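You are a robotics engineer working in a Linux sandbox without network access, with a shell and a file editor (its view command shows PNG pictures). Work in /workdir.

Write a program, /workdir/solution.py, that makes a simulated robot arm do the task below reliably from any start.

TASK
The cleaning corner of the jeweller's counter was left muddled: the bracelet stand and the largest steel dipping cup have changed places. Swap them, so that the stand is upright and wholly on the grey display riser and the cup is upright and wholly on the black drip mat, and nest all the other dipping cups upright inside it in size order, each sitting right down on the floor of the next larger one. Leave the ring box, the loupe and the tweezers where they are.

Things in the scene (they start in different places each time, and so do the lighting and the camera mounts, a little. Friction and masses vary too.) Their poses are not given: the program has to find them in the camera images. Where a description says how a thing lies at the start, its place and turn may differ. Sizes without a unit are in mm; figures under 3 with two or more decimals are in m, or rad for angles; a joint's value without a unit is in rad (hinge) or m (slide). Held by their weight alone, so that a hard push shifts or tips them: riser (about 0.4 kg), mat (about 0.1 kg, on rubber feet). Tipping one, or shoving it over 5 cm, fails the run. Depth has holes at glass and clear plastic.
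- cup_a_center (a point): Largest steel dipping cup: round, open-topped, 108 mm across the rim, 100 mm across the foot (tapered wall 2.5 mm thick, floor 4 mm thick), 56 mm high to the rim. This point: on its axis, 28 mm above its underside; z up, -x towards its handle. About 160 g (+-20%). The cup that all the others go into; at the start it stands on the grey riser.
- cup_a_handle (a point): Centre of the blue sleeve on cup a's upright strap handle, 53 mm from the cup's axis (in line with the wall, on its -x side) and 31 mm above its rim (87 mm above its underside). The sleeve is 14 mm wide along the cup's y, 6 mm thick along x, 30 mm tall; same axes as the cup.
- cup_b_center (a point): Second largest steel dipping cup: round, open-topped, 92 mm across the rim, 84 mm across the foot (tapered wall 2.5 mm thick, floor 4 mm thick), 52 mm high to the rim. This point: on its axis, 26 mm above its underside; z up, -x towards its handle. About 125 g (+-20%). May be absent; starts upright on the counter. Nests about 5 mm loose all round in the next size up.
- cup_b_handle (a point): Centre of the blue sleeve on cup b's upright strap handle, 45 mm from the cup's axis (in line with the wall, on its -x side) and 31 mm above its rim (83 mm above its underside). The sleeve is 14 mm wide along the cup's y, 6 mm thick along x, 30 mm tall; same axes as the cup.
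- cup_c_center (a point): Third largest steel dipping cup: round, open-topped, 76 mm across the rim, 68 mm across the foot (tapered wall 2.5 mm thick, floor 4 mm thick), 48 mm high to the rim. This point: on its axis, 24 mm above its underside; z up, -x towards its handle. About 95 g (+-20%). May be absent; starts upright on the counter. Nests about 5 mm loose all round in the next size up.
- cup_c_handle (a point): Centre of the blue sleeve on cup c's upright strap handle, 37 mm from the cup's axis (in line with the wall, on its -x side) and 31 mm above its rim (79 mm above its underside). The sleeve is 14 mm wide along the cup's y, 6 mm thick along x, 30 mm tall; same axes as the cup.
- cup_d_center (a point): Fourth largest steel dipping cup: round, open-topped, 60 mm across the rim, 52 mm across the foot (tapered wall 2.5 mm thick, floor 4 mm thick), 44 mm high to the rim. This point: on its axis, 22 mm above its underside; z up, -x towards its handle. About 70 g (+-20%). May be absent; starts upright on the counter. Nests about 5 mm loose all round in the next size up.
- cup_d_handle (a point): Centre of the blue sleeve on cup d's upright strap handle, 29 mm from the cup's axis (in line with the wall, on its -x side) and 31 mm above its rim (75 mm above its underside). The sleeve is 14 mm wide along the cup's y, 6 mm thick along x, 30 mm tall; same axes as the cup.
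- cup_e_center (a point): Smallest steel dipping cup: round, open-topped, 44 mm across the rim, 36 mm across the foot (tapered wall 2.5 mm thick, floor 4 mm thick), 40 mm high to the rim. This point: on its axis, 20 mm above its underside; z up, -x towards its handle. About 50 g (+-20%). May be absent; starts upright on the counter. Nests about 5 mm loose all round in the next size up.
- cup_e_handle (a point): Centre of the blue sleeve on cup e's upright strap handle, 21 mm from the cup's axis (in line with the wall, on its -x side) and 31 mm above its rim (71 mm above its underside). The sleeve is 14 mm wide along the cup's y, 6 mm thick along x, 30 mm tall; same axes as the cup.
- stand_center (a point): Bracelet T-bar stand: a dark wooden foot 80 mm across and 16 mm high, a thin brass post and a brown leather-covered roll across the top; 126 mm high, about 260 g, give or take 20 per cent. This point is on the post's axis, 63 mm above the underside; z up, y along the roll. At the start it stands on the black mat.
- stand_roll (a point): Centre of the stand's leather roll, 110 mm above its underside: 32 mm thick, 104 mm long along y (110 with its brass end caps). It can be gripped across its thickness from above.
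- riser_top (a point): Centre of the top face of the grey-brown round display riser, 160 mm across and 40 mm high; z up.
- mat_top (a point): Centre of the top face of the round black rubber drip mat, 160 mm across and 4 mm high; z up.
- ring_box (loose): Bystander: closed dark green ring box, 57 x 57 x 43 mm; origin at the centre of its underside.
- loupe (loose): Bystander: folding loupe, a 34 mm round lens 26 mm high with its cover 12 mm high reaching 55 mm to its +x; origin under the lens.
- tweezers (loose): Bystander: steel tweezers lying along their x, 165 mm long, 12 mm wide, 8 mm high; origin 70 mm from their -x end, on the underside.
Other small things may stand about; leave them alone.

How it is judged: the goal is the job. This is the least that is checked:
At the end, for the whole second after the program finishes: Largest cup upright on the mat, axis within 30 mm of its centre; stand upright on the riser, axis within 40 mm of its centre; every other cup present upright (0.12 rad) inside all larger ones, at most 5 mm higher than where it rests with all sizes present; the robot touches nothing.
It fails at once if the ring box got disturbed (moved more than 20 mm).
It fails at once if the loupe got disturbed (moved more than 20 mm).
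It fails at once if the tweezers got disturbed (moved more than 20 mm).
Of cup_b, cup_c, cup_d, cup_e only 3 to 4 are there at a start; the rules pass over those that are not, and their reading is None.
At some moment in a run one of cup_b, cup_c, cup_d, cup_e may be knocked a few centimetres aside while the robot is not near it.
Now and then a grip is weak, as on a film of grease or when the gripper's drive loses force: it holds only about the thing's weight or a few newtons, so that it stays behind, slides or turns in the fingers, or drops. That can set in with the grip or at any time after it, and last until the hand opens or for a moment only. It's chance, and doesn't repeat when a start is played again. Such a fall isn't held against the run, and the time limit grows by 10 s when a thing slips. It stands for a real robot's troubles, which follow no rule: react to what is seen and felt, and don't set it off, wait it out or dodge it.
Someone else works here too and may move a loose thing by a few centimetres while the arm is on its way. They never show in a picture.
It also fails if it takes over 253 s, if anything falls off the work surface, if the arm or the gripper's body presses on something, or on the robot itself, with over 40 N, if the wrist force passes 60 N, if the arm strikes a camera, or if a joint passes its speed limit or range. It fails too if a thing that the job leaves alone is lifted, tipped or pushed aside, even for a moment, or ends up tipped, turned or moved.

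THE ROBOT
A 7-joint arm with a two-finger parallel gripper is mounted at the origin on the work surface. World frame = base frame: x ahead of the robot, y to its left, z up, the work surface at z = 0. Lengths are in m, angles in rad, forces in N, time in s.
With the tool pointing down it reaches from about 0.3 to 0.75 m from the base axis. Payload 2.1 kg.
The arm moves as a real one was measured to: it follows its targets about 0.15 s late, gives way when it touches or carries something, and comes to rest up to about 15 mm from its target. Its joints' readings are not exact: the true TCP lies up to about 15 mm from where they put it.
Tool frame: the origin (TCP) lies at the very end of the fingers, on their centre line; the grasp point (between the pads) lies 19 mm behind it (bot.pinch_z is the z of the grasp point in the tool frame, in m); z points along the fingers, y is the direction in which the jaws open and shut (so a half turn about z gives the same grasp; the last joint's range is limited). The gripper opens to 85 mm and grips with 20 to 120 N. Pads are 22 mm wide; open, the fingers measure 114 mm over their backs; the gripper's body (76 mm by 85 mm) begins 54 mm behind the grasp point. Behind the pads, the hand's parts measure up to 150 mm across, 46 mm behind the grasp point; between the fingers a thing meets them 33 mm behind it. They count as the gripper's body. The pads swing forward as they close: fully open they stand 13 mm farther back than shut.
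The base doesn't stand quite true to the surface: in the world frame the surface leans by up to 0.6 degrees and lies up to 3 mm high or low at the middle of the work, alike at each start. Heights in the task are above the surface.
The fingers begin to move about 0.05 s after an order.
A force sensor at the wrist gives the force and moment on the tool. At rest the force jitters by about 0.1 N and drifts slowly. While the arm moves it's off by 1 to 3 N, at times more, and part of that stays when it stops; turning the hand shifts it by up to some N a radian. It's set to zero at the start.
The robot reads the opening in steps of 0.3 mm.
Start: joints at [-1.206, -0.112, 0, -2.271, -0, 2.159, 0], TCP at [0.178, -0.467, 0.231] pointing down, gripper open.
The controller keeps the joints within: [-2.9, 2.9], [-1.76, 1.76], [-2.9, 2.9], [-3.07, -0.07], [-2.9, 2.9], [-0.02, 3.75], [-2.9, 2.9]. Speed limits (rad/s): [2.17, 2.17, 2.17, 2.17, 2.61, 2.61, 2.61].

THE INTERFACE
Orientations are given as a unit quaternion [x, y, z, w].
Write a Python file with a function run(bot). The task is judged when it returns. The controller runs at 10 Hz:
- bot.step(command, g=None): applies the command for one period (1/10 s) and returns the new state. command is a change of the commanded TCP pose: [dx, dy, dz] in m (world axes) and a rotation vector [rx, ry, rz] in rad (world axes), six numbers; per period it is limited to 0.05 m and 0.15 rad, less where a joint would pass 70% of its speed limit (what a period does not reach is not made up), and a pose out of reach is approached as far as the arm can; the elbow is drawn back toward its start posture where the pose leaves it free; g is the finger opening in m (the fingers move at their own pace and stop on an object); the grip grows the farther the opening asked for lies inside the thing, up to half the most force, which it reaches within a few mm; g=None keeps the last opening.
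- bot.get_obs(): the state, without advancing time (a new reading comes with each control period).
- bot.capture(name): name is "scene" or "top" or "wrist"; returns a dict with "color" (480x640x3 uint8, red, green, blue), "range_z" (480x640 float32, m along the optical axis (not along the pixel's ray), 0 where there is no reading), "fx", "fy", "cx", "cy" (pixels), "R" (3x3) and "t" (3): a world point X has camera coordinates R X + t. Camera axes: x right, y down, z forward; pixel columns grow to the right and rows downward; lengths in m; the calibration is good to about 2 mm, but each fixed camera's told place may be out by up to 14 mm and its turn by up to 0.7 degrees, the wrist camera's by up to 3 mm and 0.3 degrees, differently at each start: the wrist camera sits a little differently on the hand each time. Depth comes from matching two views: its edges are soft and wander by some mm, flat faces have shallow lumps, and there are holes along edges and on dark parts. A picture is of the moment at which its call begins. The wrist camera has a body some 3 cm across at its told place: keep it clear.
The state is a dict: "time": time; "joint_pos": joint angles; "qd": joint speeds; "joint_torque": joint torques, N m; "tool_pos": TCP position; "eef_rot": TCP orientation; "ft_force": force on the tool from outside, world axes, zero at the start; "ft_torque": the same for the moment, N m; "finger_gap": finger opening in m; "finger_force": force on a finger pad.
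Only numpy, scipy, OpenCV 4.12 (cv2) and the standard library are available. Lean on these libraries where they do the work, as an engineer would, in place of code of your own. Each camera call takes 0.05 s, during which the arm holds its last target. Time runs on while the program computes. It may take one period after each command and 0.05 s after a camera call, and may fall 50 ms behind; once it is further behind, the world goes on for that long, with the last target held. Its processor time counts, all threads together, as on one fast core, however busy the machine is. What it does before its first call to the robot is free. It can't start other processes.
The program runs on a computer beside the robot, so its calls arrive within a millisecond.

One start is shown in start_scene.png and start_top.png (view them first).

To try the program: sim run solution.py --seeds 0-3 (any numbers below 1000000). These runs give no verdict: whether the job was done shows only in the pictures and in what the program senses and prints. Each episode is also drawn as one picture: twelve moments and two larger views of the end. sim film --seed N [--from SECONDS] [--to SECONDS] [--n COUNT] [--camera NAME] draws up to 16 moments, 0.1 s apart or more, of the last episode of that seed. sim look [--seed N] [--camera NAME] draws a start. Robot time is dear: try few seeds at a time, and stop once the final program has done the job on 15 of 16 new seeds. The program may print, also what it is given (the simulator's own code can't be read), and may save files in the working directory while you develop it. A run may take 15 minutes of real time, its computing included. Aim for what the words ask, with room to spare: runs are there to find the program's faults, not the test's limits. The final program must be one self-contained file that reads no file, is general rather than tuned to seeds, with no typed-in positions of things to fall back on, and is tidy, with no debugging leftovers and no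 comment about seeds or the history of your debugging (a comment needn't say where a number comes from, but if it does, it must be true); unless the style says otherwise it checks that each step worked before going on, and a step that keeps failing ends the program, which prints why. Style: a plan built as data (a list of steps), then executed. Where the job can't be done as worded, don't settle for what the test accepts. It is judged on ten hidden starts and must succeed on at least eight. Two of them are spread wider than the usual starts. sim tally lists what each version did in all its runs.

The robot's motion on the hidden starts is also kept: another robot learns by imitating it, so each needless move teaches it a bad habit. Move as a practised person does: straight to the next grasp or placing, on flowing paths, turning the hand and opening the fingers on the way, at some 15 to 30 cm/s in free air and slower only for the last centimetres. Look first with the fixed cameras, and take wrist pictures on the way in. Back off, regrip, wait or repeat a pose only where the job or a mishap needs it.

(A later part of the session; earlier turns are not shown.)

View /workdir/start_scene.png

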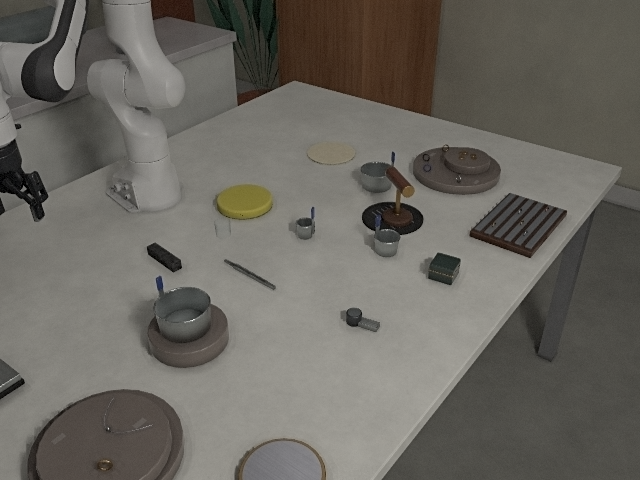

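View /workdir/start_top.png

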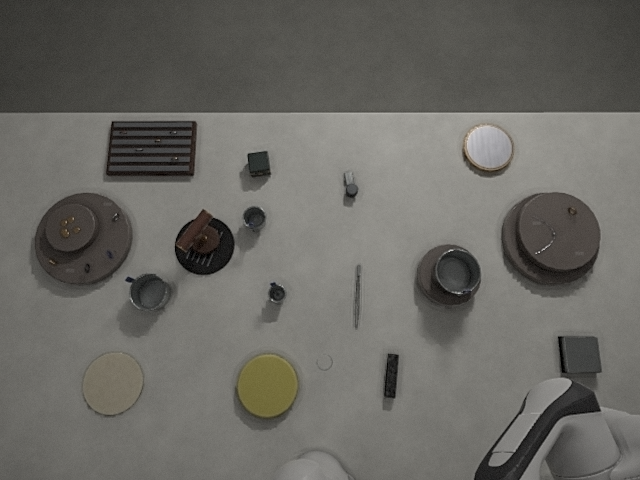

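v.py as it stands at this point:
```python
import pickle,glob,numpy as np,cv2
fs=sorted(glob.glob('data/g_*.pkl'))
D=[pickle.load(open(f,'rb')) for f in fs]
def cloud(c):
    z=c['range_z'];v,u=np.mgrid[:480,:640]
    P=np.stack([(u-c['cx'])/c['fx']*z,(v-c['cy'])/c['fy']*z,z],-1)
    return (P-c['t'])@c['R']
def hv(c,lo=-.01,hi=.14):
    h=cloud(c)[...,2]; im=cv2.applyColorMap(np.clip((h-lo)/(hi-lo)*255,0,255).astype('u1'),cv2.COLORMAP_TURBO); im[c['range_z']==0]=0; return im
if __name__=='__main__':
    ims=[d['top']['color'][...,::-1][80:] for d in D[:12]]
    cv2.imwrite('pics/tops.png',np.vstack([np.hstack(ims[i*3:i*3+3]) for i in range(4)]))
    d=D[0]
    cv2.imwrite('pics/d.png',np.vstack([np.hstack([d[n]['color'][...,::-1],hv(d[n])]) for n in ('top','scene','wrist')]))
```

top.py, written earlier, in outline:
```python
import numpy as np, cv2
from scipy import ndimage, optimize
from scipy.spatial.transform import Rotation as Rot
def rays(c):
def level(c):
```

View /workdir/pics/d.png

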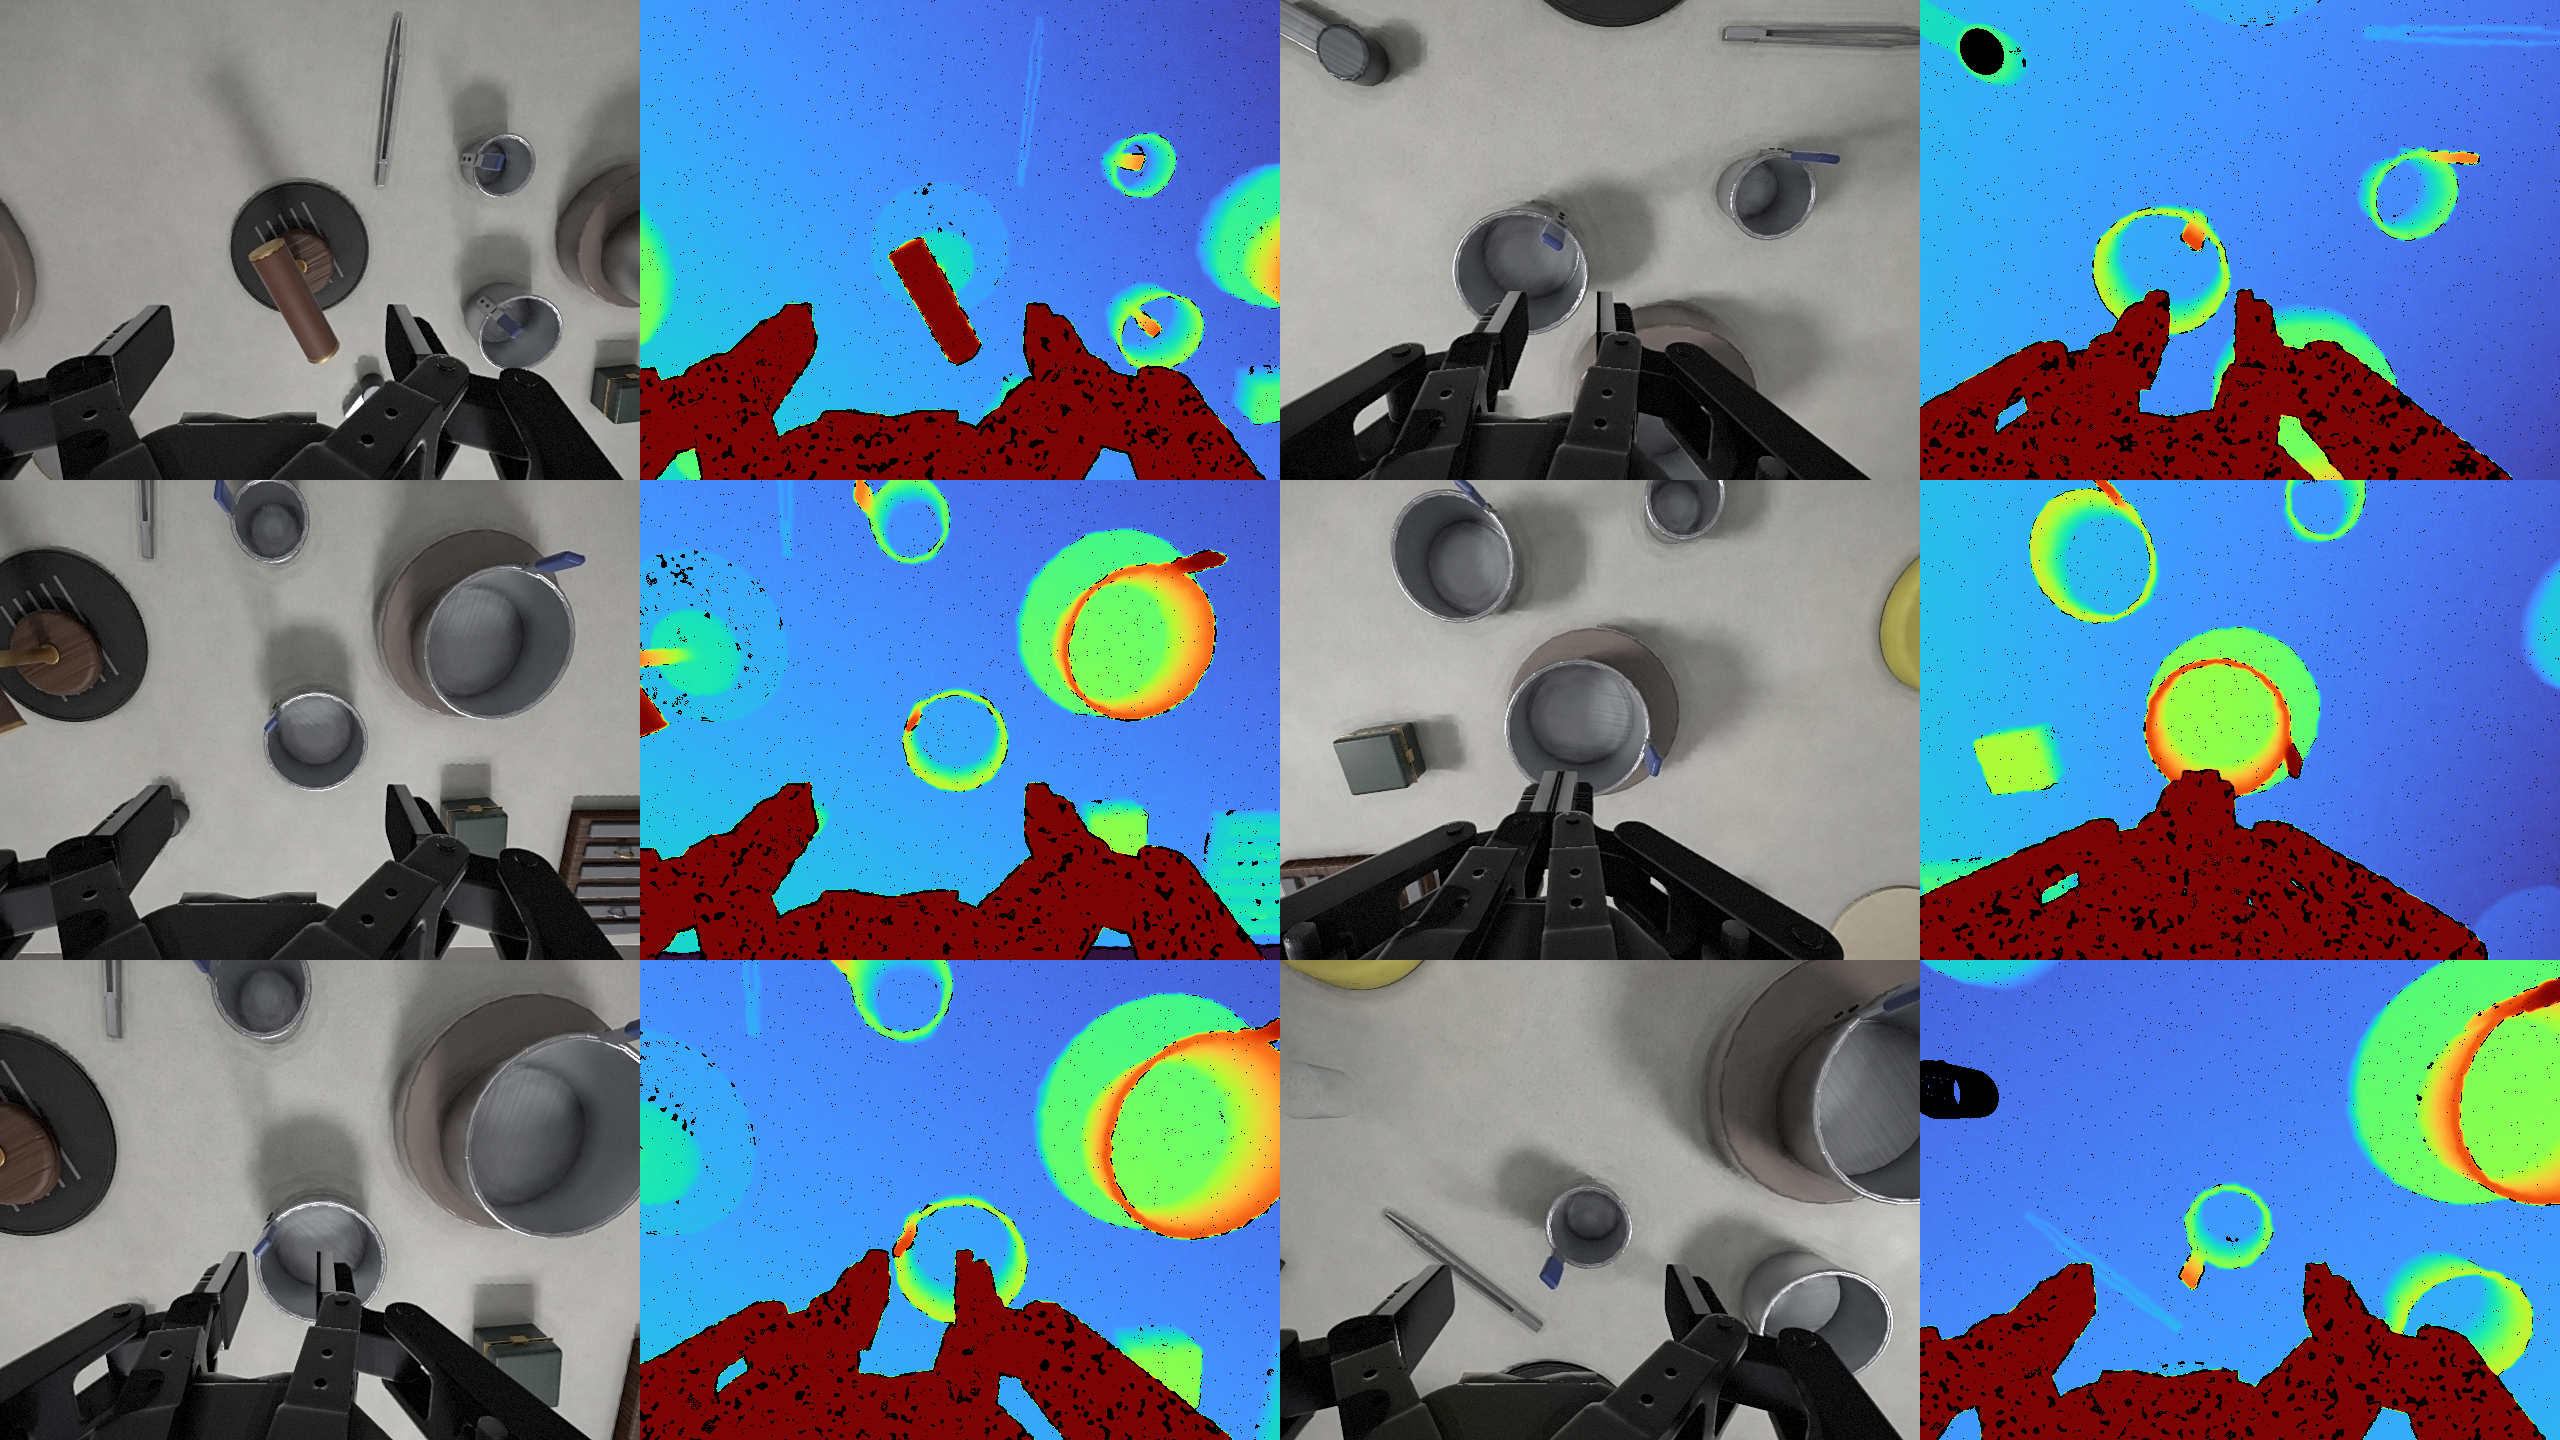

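```bash
cd /workdir; cat > v4.py <<'E'
from v import *
np.set_printoptions(precision=2,suppress=True,linewidth=200)
log,pics=pickle.load(open('data/e1.pkl','rb'))
ims=[]
def ana(c):
    P=cloud(c); ok=(c['range_z']>.15)&(abs(P[...,2])<.03); S=P[ok][::7]
    C=-c['R'].T@c['t']; A=np.c_[S[:,:2]-C[:2],np.ones(len(S))]; w=np.array([0,0,np.median(S[:,2])])
    for tol in (.02,.01,.005,.003,.002,.002):
        k=abs(S[:,2]-A@w)<tol; w=np.linalg.lstsq(A[k],S[k,2],rcond=None)[0]
    n=np.array([-w[0],-w[1],1]); nc=c['R']@n-c['R']@[0,0,1]
    print(C,'world slope deg',w[:2]*57.3,'z mm %.1f'%(w[2]*1000),'cam',nc*57.3,'rms %.2f'%((S[k,2]-A[k]@w).std()*1000))
    r=P[...,2]-(P[...,:2]-C[:2])@w[:2]-w[2]
    ims.append(cv2.applyColorMap(np.clip(r/.003*128+128,0,255).astype('u1'),cv2.COLORMAP_TURBO))
for c,o,_ in pics: ana(c)
print()
for d in D: ana(d['wrist'])
cv2.imwrite('pics/d.png',np.vstack([np.hstack([ims[i] for i in r]) for r in ((0,5,7),(10,21,22))]))
E
python3 v4.py
```

View /workdir/pics/d.png

```text
[ 0.48 -0.18  0.4 ] world slope deg [ 1.31 -1.77] z mm 4.2 cam [ 1.74 -1.28 -0.39] rms 0.79
[ 0.48 -0.17  0.4 ] world slope deg [ 1.35 -1.73] z mm 4.2 cam [ 1.73 -1.29 -0.39] rms 0.79
[ 0.52 -0.1   0.39] world slope deg [ 1.56 -1.59] z mm 4.3 cam [ 1.62 -1.48 -0.41] rms 0.77
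[0.56 0.01 0.37] world slope deg [ 1.82 -1.4 ] z mm 4.5 cam [ 1.43 -1.73 -0.47] rms 0.77
[0.59 0.05 0.36] world slope deg [ 1.9  -1.32] z mm 4.8 cam [ 1.34 -1.81 -0.52] rms 0.75
[0.59 0.05 0.36] world slope deg [ 1.9  -1.31] z mm 4.9 cam [ 1.32 -1.81 -0.55] rms 0.76
[0.59 0.05 0.29] world slope deg [ 1.9  -1.24] z mm 4.8 cam [ 1.24 -1.83 -0.5 ] rms 0.72
[ 0.64 -0.04  0.29] world slope deg [ 1.98 -0.85] z mm 7.6 cam [2.05 0.65 0.21] rms 0.71
[ 0.64 -0.04  0.34] world slope deg [ 1.97 -0.89] z mm 8.0 cam [2.04 0.7  0.16] rms 0.74
[0.58 0.1  0.36] world slope deg [ 2.16 -0.48] z mm 7.2 cam [2.19 0.35 0.08] rms 0.75
[0.48 0.09 0.29] world slope deg [ 1.54 -0.98] z mm 3.6 cam [-0.71 -1.63 -0.42] rms 0.70
[0.48 0.09 0.29] world slope deg [ 1.54 -1.  ] z mm 3.7 cam [-0.71 -1.64 -0.44] rms 0.71
[0.48 0.09 0.29] world slope deg [ 1.54 -1.01] z mm 3.7 cam [-0.7  -1.64 -0.45] rms 0.70
[0.48 0.09 0.29] world slope deg [ 1.54 -1.01] z mm 3.7 cam [-0.7  -1.65 -0.44] rms 0.71
[0.48 0.09 0.29] world slope deg [ 1.55 -1.01] z mm 3.6 cam [-0.7  -1.65 -0.44] rms 0.70
[0.48 0.09 0.29] world slope deg [ 1.55 -1.01] z mm 3.7 cam [-0.7  -1.65 -0.45] rms 0.70
[0.48 0.09 0.29] world slope deg [ 1.55 -1.02] z mm 3.6 cam [-0.7  -1.66 -0.44] rms 0.71
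[0.48 0.09 0.29] world slope deg [ 1.56 -1.  ] z mm 3.6 cam [-0.71 -1.65 -0.44] rms 0.70
[0.48 0.09 0.29] world slope deg [ 1.55 -1.01] z mm 3.6 cam [-0.72 -1.65 -0.44] rms 0.71
[0.43 0.44 0.32] world slope deg [ 2.25 -0.08] z mm 4.7 cam [ 0.09 -2.15 -0.65] rms 0.73

[ 0.17 -0.4   0.37] world slope deg [-0.41 -1.85] z mm 1.9 cam [ 1.04 -1.52 -0.43] rms 0.76
[ 0.17 -0.4   0.37] world slope deg [-0.24 -1.8 ] z mm 1.6 cam [ 0.87 -1.54 -0.43] rms 0.76
[ 0.17 -0.4   0.37] world slope deg [-0.23 -1.81] z mm -2.5 cam [ 0.86 -1.55 -0.43] rms 0.77
[ 0.17 -0.4   0.37] world slope deg [-0.19 -1.68] z mm -1.6 cam [ 0.78 -1.45 -0.41] rms 0.77
[ 0.17 -0.4   0.37] world slope deg [-0.3  -1.82] z mm 2.5 cam [ 0.93 -1.53 -0.43] rms 0.77
[ 0.17 -0.4   0.37] world slope deg [-0.09 -1.65] z mm -1.3 cam [ 0.67 -1.46 -0.41] rms 0.77
[ 0.17 -0.4   0.37] world slope deg [-0.08 -1.84] z mm 0.7 cam [ 0.74 -1.63 -0.46] rms 0.77
[ 0.17 -0.4   0.37] world slope deg [-0.26 -1.82] z mm 2.3 cam [ 0.9  -1.55 -0.44] rms 0.76
[ 0.17 -0.4   0.37] world slope deg [-0.22 -1.52] z mm 1.2 cam [ 0.75 -1.29 -0.36] rms 0.76
[ 0.17 -0.4   0.37] world slope deg [-0.05 -1.7 ] z mm 1.8 cam [ 0.66 -1.51 -0.42] rms 0.77
[ 0.17 -0.4   0.37] world slope deg [ 0.04 -1.66] z mm 1.1 cam [ 0.55 -1.51 -0.42] rms 0.77
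[ 0.17 -0.4   0.37] world slope deg [-0.34 -1.75] z mm 0.6 cam [ 0.94 -1.46 -0.41] rms 0.76
[ 0.17 -0.4   0.37] world slope deg [-0.32 -1.79] z mm 2.7 cam [ 0.94 -1.5  -0.42] rms 0.76
[ 0.17 -0.4   0.37] world slope deg [-0.14 -1.5 ] z mm 0.7 cam [ 0.66 -1.31 -0.37] rms 0.77
```

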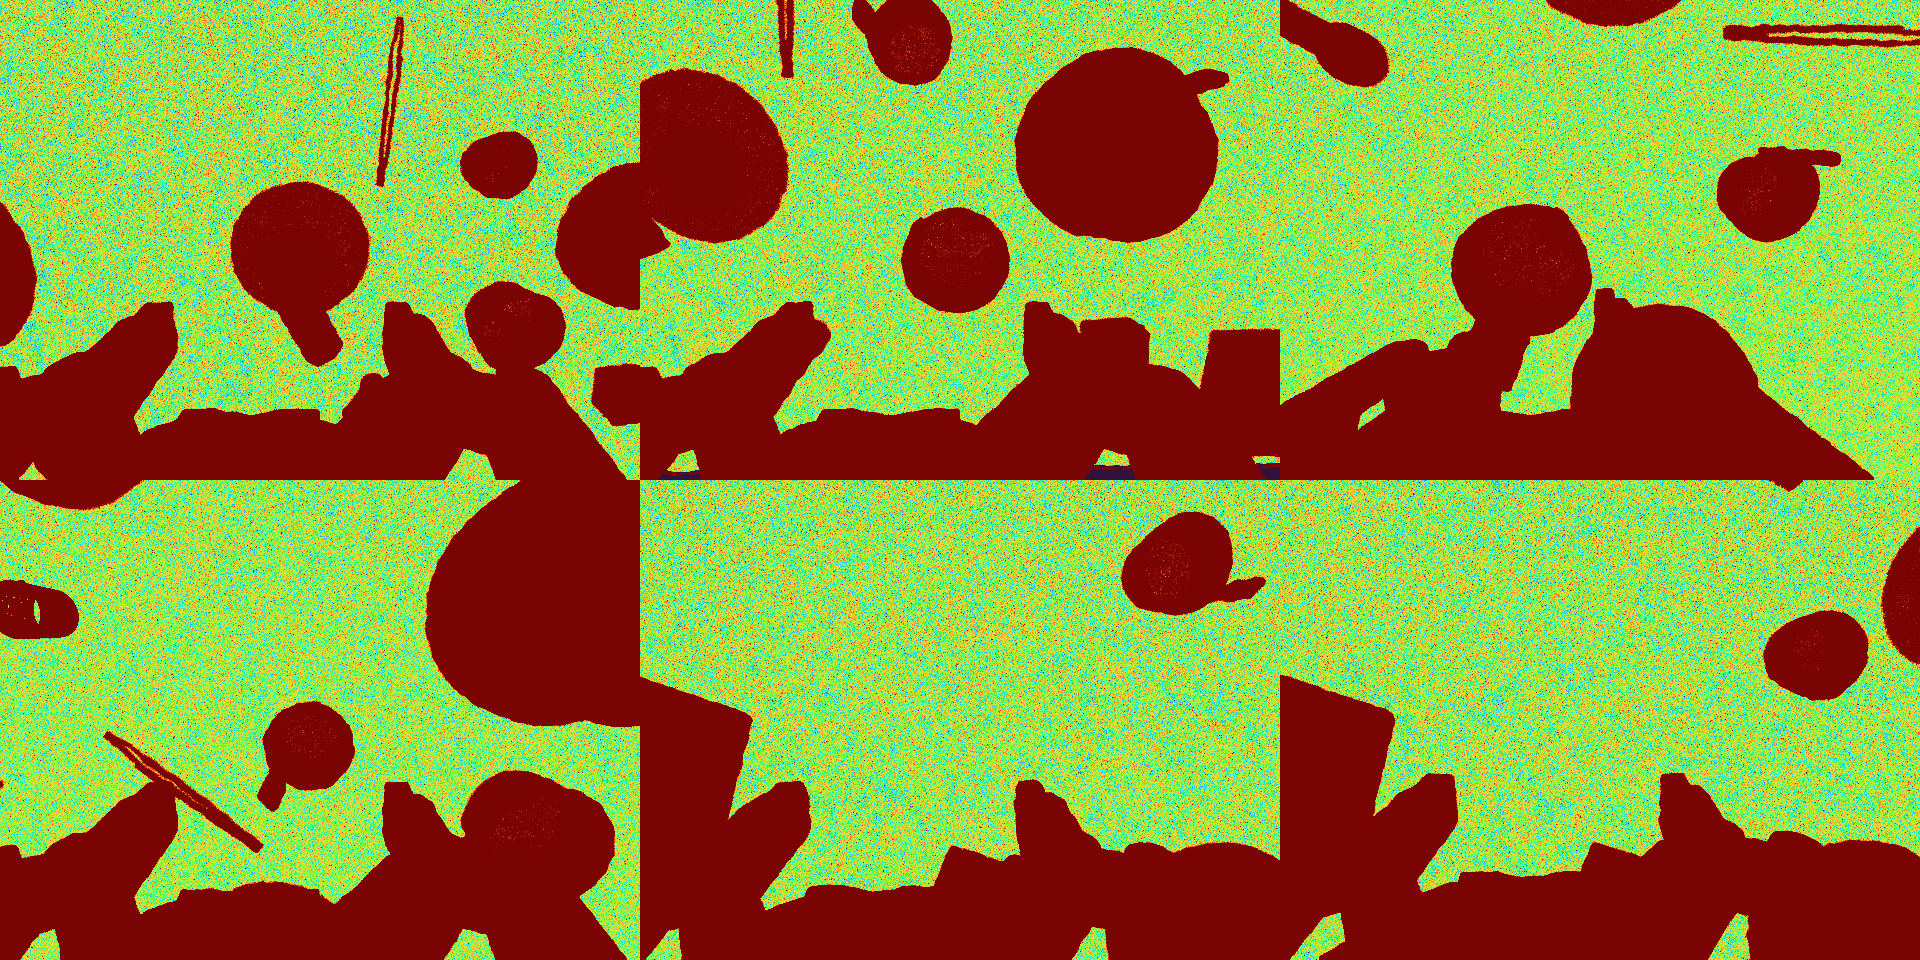

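```bash
cd /workdir; cat > v5.py <<'E'
from v import *
from scipy.spatial.transform import Rotation as Rot
np.set_printoptions(precision=1,suppress=True,linewidth=200)
ims=[]
for d in D:
    c=d['wrist'];o=d['obs'];R=Rot.from_quat(o['eef_rot']).as_matrix()
    T=((cloud(c)-o['tool_pos'])@R)[c['range_z']>0]*1000
    T=T[(T[:,2]<0)&(T[:,2]>-60)&(abs(T[:,0])<25)&(abs(T[:,1])<70)]
    im=np.full((300,1000,3),255,'u1')
    for p in T:
        im[int((p[2]+60)*5)%300,int((p[1]+70)*5)]=0; im[int((p[2]+60)*5)%300,int((p[0]+25)*5+720)]=(255,0,0) if p[1]>0 else (0,0,255)
    ims.append(im)
    out=[]
    for s in (1,-1):
        F=T[(T[:,1]*s>30)&(T[:,2]>-42)&(T[:,2]<-22)]
        inner=F[abs(F[:,0])<6]; inner=inner[abs(inner[:,1]*s-42.5)<6]
        front=F[(abs(F[:,1]*s-49)<3)]
        G=T[(T[:,1]*s>38)&(T[:,1]*s<52)&(abs(T[:,0])<13)]
        out+=[np.median(inner[:,1]),np.median(front[:,0]),np.percentile(G[:,2],99)]
    print(np.array(out))
cv2.imwrite('pics/d.png',np.vstack(ims[:4]))
E
python3 v5.py; cat > top2.py <<'E'
from top import *
from v import D
import time
for d in D:
    t=time.time()
    c=d['top'];P,w=level(c); ok=(c['range_z']>0)&(P[...,2]>-.02)
    G=grid(P[ok],P[ok][:,2])
    idx=ndimage.distance_transform_edt(G<-.5,return_distances=False,return_indices=True); H=G[tuple(idx)]
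    out=[]
    U=np.clip(H,0,.04)
    S=[]
    for nme in 'bcde':
        r=CUPS[nme]['r']-.0025
        n=int((r+.016)/CELL); d_=np.hypot(*np.mgrid[-n:n+1,-n:n+1])*CELL
        m=d_<r+.016
        T=np.exp(-.5*((d_-r)/.005)**2); T=(T-T[m].mean())*m; T/=np.linalg.norm(T); M=(m/m.sum()).astype('f4')
        cov=cv2.filter2D(U,-1,T.astype('f4')); var=(cv2.filter2D(U*U,-1,M)-cv2.filter2D(U,-1,M)**2).clip(.005**2)*m.sum()
        S.append(cov/np.sqrt(var))
    S=np.array(S); B=S.max(0)
    for i,j in zip(*np.nonzero((B==ndimage.maximum_filter(B,21))&(B>.35))):
        out.append(('bcde'[S[:,i,j].argmax()],int(1000*(X0+(i+.5)*CELL)),int(1000*(Y0+(j+.5)*CELL)),np.round(S[:,i,j].astype(float),2).tolist()))
    print(round(time.time()-t,2),*out,sep='\n   ')
E
python3 top2.py
```

View /workdir/pics/d.png

```text
[ 40.8  -9.7 -14.3 -44.2 -10.7 -14.5]
[ 43.8 -10.8 -15.5 -41.3  -8.1 -11.3]
[ 42.  -12.4 -10.9 -43.4 -12.5 -11.2]
[ 41.4 -13.9 -10.2 -44.2 -14.   -7.5]
[ 41.8 -12.1 -14.9 -43.6 -12.5 -10.6]
[ 41.9  -9.3 -13.4 -43.9  -9.5 -15.3]
[ 42.7 -11.8 -15.2 -42.6 -11.8 -13.7]
[ 41.  -10.8 -16.1 -44.2 -12.1 -13.1]
[ 40.8 -10.8 -14.6 -44.5 -12.  -11.6]
[ 42.9 -11.4 -15.5 -42.3 -11.3 -12.3]
[ 41.1  -9.3 -14.3 -44.  -10.  -13.7]
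[ 43.6 -10.4 -13.6 -41.5  -9.1 -11.6]
[ 41.9 -12.8 -14.3 -42.9 -12.8 -13.3]
[ 40.8 -10.3 -14.4 -45.  -11.7 -11.8]
0.18
   ('d', 151, -219, [-0.14, 0.21, 0.37, 0.04])
   ('e', 181, -235, [-0.18, -0.25, -0.07, 0.4])
   ('e', 249, -621, [-0.19, -0.17, 0.06, 0.36])
   ('e', 265, 161, [-0.18, -0.13, 0.11, 0.35])
   ('e', 281, 127, [-0.19, -0.12, 0.11, 0.38])
   ('e', 321, -637, [-0.18, -0.16, 0.09, 0.37])
   ('c', 501, 446, [0.17, 0.74, 0.03, -0.66])
   ('d', 515, 17, [-0.39, 0.24, 0.84, -0.26])
   ('e', 525, 577, [-0.19, -0.12, 0.14, 0.38])
   ('b', 699, 53, [0.79, 0.24, -0.42, -0.43])
   ('e', 807, 216, [-0.44, -0.13, 0.34, 0.5])
0.16
   ('b', 151, -285, [0.36, 0.22, -0.12, -0.35])
   ('e', 151, -213, [-0.24, -0.18, 0.11, 0.4])
   ('e', 199, -523, [-0.21, -0.21, 0.04, 0.42])
   ('e', 307, -623, [-0.21, -0.19, 0.06, 0.37])
   ('c', 328, -251, [0.21, 0.79, -0.01, -0.64])
   ('e', 466, 416, [-0.42, -0.34, 0.08, 0.59])
   ('d', 527, -11, [-0.4, -0.01, 0.77, 0.2])
   ('b', 559, 102, [0.78, 0.14, -0.44, -0.32])
   ('e', 647, 648, [-0.16, -0.18, 0.04, 0.36])
   ('e', 671, 208, [-0.23, -0.12, 0.24, 0.42])
   ('e', 699, 265, [-0.25, -0.12, 0.05, 0.35])
   ('e', 745, 102, [-0.46, -0.05, 0.38, 0.49])
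   ('e', 791, 569, [-0.2, -0.17, 0.02, 0.35])
   ('e', 793, 414, [-0.14, -0.12, 0.08, 0.38])
   ('e', 801, -457, [-0.22, -0.21, 0.05, 0.37])
   ('e', 841, -415, [-0.22, -0.16, 0.07, 0.35])
0.15
   ('b', 151, -289, [0.4, 0.19, -0.25, -0.34])
   ('e', 151, -213, [-0.23, -0.18, 0.06, 0.41])
   ('c', 369, -335, [0.17, 0.73, 0.12, -0.61])
   ('d', 440, 70, [-0.33, 0.23, 0.77, -0.26])
   ('e', 515, -221, [-0.23, -0.1, 0.1, 0.42])
   ('e', 629, -61, [-0.43, -0.4, 0.02, 0.7])
   ('e', 759, 169, [-0.45, -0.24, 0.32, 0.56])
   ('e', 801, 367, [-0.17, -0.14, 0.07, 0.36])
   ('e', 883, 551, [-0.19, -0.09, 0.07, 0.36])
0.14
   ('e', 151, -217, [-0.25, -0.2, 0.1, 0.4])
   ('e', 197, -559, [-0.22, -0.25, 0.07, 0.42])
   ('e', 309, -649, [-0.34, -0.12, 0.31, 0.43])
   ('b', 399, -387, [0.81, 0.11, -0.46, -0.41])
   ('c', 440, 257, [0.35, 0.8, -0.11, -0.58])
   ('e', 597, 347, [-0.26, -0.1, 0.1, 0.4])
   ('e', 635, 384, [-0.22, -0.19, -0.03, 0.37])
   ('e', 661, 410, [-0.25, -0.19, 0.04, 0.37])
   ('e', 671, 545, [-0.15, -0.16, 0.05, 0.36])
   ('d', 685, 173, [-0.35, 0.25, 0.8, -0.13])
   ('e', 787, 129, [-0.43, -0.24, 0.25, 0.52])
   ('e', 811, 367, [-0.22, -0.16, 0.14, 0.37])
   ('e', 815, 551, [-0.23, -0.11, 0.16, 0.4])
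   ('e', 847, -441, [-0.19, -0.18, 0.08, 0.37])
0.14
   ('d', 151, -229, [-0.16, 0.17, 0.44, 0.04])
   ('e', 185, -253, [-0.24, -0.26, -0.08, 0.35])
   ('e', 253, -649, [-0.26, -0.28, 0.16, 0.41])
   ('e', 271, 98, [-0.19, -0.13, 0.11, 0.35])
   ('e', 317, -649, [-0.34, -0.34, 0.09, 0.54])
   ('c', 427, -209, [0.23, 0.77, -0.03, -0.59])
   ('b', 466, 186, [0.8, 0.01, -0.42, -0.2])
   ('e', 559, 351, [-0.23, -0.05, 0.24, 0.36])
   ('e', 615, -47, [-0.35, -0.31, -0.0, 0.65])
   ('d', 617, 169, [-0.39, 0.16, 0.79, -0.0])
   ('e', 665, 535, [-0.17, -0.15, 0.09, 0.37])
   ('e', 777, 147, [-0.46, -0.21, 0.29, 0.55])
   ('e', 805, 547, [-0.19, -0.19, 0.02, 0.37])
   ('e', 867, -449, [-0.2, -0.1, 0.15, 0.37])
0.14
   ('e', 153, -211, [-0.2, -0.13, 0.13, 0.36])
   ('e', 241, -591, [-0.2, -0.15, 0.06, 0.35])
   ('e', 265, 80, [-0.16, -0.12, 0.09, 0.35])
   ('d', 299, -649, [-0.08, 0.15, 0.36, -0.01])
   ('e', 323, -639, [-0.19, -0.16, 0.08, 0.37])
   ('e', 349, 287, [-0.35, -0.31, 0.01, 0.67])
   ('b', 413, -321, [0.8, 0.08, -0.44, -0.28])
   ('d', 589, -9, [-0.36, 0.1, 0.79, 0.04])
   ('e', 655, -243, [-0.23, -0.15, 0.09, 0.42])
   ('e', 797, -135, [-0.3, -0.31, -0.12, 0.36])
   ('e', 809, 135, [-0.42, -0.18, 0.34, 0.49])
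   ('e', 815, 551, [-0.22, -0.15, 0.1, 0.41])
   ('e', 817, 367, [-0.21, -0.19, 0.1, 0.4])
0.14
   ('d', 151, -229, [-0.11, 0.16, 0.39, 0.01])
   ('e', 209, -543, [-0.21, -0.19, 0.02, 0.36])
   ('e', 232, 68, [-0.19, -0.15, 0.1, 0.36])
   ('e', 275, 104, [-0.2, -0.17, 0.1, 0.38])
   ('e', 319, -643, [-0.27, -0.1, 0.23, 0.37])
   ('b', 435, -395, [0.78, 0.04, -0.52, -0.2])
   ('e', 473, -5, [-0.35, -0.34, 0.15, 0.75])
   ('c', 501, 398, [0.12, 0.73, 0.22, -0.63])
   ('e', 649, 275, [-0.23, -0.07, 0.12, 0.38])
   ('e', 659, 543, [-0.15, -0.16, 0.08, 0.36])
   ('e', 723, 305, [-0.27, -0.23, -0.06, 0.37])
   ('e', 761, 157, [-0.46, -0.12, 0.39, 0.5])
   ('e', 803, 545, [-0.19, -0.11, 0.13, 0.39])
0.13
   ('d', 151, -231, [-0.09, 0.21, 0.39, -0.01])
   ('e', 287, -649, [-0.27, -0.28, 0.17, 0.44])
   ('e', 317, -649, [-0.34, -0.21, 0.24, 0.46])
   ('e', 450, 289, [-0.39, -0.42, 0.03, 0.79])
   ('c', 454, -221, [0.35, 0.8, -0.18, -0.58])
   ('b', 515, -1, [0.85, 0.08, -0.51, -0.13])
   ('e', 557, 525, [-0.16, -0.11, 0.12, 0.35])
   ('e', 625, -279, [-0.2, -0.2, 0.05, 0.36])
   ('d', 665, 188, [-0.37, 0.12, 0.77, 0.02])
   ('e', 707, -261, [-0.22, -0.25, -0.04, 0.35])
   ('e', 797, 155, [-0.46, -0.15, 0.37, 0.52])
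   ('e', 801, 363, [-0.19, -0.19, 0.03, 0.38])
   ('e', 803, 553, [-0.22, -0.15, 0.09, 0.36])
   ('e', 809, -127, [-0.26, -0.3, -0.07, 0.36])
0.14
   ('e', 226, 175, [-0.17, -0.07, 0.2, 0.35])
   ('e', 263, -617, [-0.15, -0.18, 0.03, 0.36])
   ('e', 265, 167, [-0.18, -0.08, 0.17, 0.36])
   ('e', 325, -635, [-0.2, -0.19, 0.08, 0.37])
   ('e', 440, 390, [-0.42, -0.42, 0.09, 0.73])
   ('c', 547, 165, [0.18, 0.81, 0.07, -0.6])
   ('d', 603, -41, [-0.3, 0.25, 0.74, -0.19])
   ('e', 693, 173, [-0.15, -0.05, 0.1, 0.37])
   ('e', 821, 367, [-0.2, -0.15, 0.09, 0.39])
   ('e', 823, 392, [-0.11, -0.12, 0.07, 0.36])
   ('e', 825, 555, [-0.2, -0.11, 0.1, 0.39])
   ('e', 845, 190, [-0.43, -0.18, 0.31, 0.49])
   ('e', 853, -435, [-0.19, -0.11, 0.07, 0.35])
0.13
   ('b', 151, -301, [0.38, 0.13, -0.26, -0.27])
   ('e', 151, -223, [-0.24, -0.2, 0.08, 0.43])
   ('e', 195, -567, [-0.2, -0.22, -0.02, 0.39])
   ('e', 257, 145, [-0.18, -0.11, 0.11, 0.37])
   ('e', 261, -649, [-0.17, -0.23, 0.05, 0.44])
   ('e', 313, -649, [-0.36, -0.29, 0.18, 0.54])
   ('c', 330, 357, [0.03, 0.79, 0.3, -0.62])
   ('d', 483, -74, [-0.33, 0.25, 0.76, -0.19])
   ('e', 519, -357, [-0.18, -0.16, 0.0, 0.36])
   ('e', 567, 517, [-0.19, -0.14, 0.1, 0.36])
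   ('e', 581, -319, [-0.23, -0.15, 0.05, 0.37])
   ('e', 639, 517, [-0.17, -0.16, 0.05, 0.36])
   ('e', 689, -17, [-0.21, -0.23, 0.03, 0.45])
   ('b', 719, -9, [0.79, 0.2, -0.42, -0.36])
   ('e', 749, -119, [-0.28, -0.33, -0.16, 0.35])
   ('e', 789, 161, [-0.45, -0.2, 0.31, 0.53])
   ('e', 805, 357, [-0.17, -0.14, 0.08, 0.39])
0.14
   ('b', 151, -297, [0.4, 0.24, -0.14, -0.41])
   ('e', 151, -223, [-0.26, -0.24, 0.03, 0.43])
   ('e', 195, -535, [-0.21, -0.19, 0.1, 0.38])
   ('e', 257, 137, [-0.18, -0.11, 0.15, 0.36])
   ('e', 305, -643, [-0.28, -0.08, 0.2, 0.36])
   ('c', 393, -349, [0.17, 0.79, 0.09, -0.62])
   ('e', 440, -261, [-0.29, -0.21, 0.11, 0.41])
   ('e', 469, -203, [-0.27, -0.19, 0.06, 0.41])
   ('b', 501, 202, [0.78, 0.19, -0.44, -0.29])
   ('d', 507, -27, [-0.41, 0.08, 0.75, 0.06])
   ('e', 547, 527, [-0.16, -0.11, 0.1, 0.37])
   ('e', 639, -35, [-0.41, -0.37, -0.01, 0.67])
   ('e', 649, 545, [-0.15, -0.15, 0.07, 0.37])
   ('e', 711, 188, [-0.49, -0.15, 0.37, 0.51])
   ('e', 787, 361, [-0.16, -0.17, -0.01, 0.36])
   ('e', 787, 404, [-0.16, -0.14, 0.04, 0.35])
   ('e', 897, 369, [-0.19, -0.21, 0.05, 0.35])
0.14
   ('b', 151, -293, [0.36, 0.05, -0.26, -0.22])
   ('e', 151, -217, [-0.23, -0.16, 0.13, 0.4])
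   ('e', 201, -543, [-0.22, -0.19, 0.08, 0.38])
   ('e', 255, 90, [-0.2, -0.16, 0.12, 0.4])
   ('e', 281, -643, [-0.19, -0.19, 0.12, 0.37])
   ('e', 315, -639, [-0.21, -0.16, 0.07, 0.38])
   ('b', 375, 299, [0.76, 0.14, -0.49, -0.29])
   ('d', 466, -15, [-0.37, 0.3, 0.82, -0.31])
   ('e', 645, -253, [-0.21, -0.06, 0.09, 0.38])
   ('e', 661, -295, [-0.25, -0.19, 0.11, 0.39])
   ('e', 667, 549, [-0.15, -0.17, 0.07, 0.36])
   ('e', 703, 54, [-0.38, -0.38, 0.15, 0.8])
   ('e', 737, -80, [-0.3, -0.38, -0.22, 0.37])
   ('e', 759, 163, [-0.48, -0.1, 0.42, 0.51])
   ('e', 807, 369, [-0.21, -0.14, 0.16, 0.39])
   ('e', 807, 553, [-0.21, -0.14, 0.06, 0.37])
   ('e', 839, 371, [-0.13, -0.16, 0.04, 0.36])
0.15
   ('b', 151, -287, [0.38, 0.13, -0.27, -0.2])
   ('e', 151, -213, [-0.24, -0.19, 0.09, 0.42])
   ('e', 217, -559, [-0.2, -0.17, 0.04, 0.39])
   ('e', 247, 86, [-0.17, -0.15, 0.06, 0.35])
   ('e', 275, 139, [-0.19, -0.17, 0.04, 0.36])
   ('e', 311, -631, [-0.22, -0.16, 0.08, 0.36])
   ('e', 440, -185, [-0.38, -0.29, 0.33, 0.68])
   ('e', 473, 388, [-0.19, -0.11, 0.07, 0.39])
   ('d', 485, 224, [-0.35, 0.16, 0.72, -0.05])
   ('b', 495, 45, [0.79, -0.0, -0.51, -0.19])
   ('e', 531, 438, [-0.26, -0.26, -0.09, 0.36])
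   ('e', 581, -315, [-0.17, -0.1, 0.12, 0.36])
   ('c', 695, 123, [0.28, 0.81, -0.0, -0.6])
   ('e', 793, 188, [-0.44, -0.24, 0.24, 0.55])
   ('e', 809, 376, [-0.23, -0.16, 0.15, 0.43])
   ('e', 809, 561, [-0.24, -0.19, 0.04, 0.39])
0.15
   ('d', 151, -211, [-0.11, 0.17, 0.37, 0.07])
   ('e', 183, -229, [-0.22, -0.29, -0.03, 0.43])
   ('e', 247, -601, [-0.27, -0.23, 0.12, 0.46])
   ('e', 332, -627, [-0.2, -0.18, 0.07, 0.4])
   ('d', 507, 363, [-0.26, 0.15, 0.69, -0.09])
   ('e', 573, 537, [-0.14, -0.13, 0.07, 0.36])
   ('b', 635, -11, [0.76, 0.12, -0.48, -0.24])
   ('e', 647, 277, [-0.25, -0.11, 0.14, 0.37])
   ('c', 735, 62, [0.05, 0.7, 0.24, -0.45])
   ('e', 783, 204, [-0.46, -0.23, 0.31, 0.53])
   ('e', 821, 563, [-0.23, -0.15, 0.09, 0.4])
```

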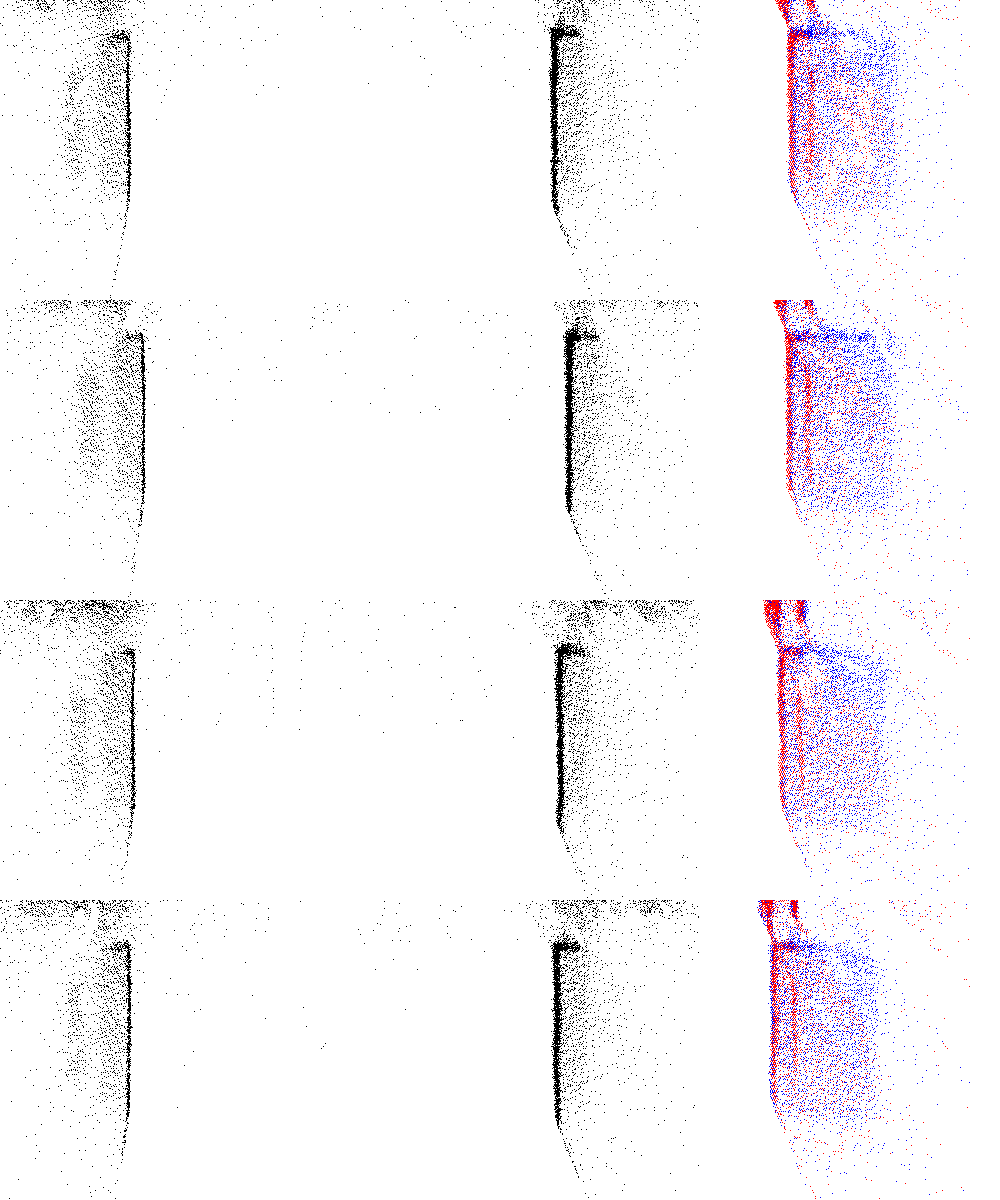

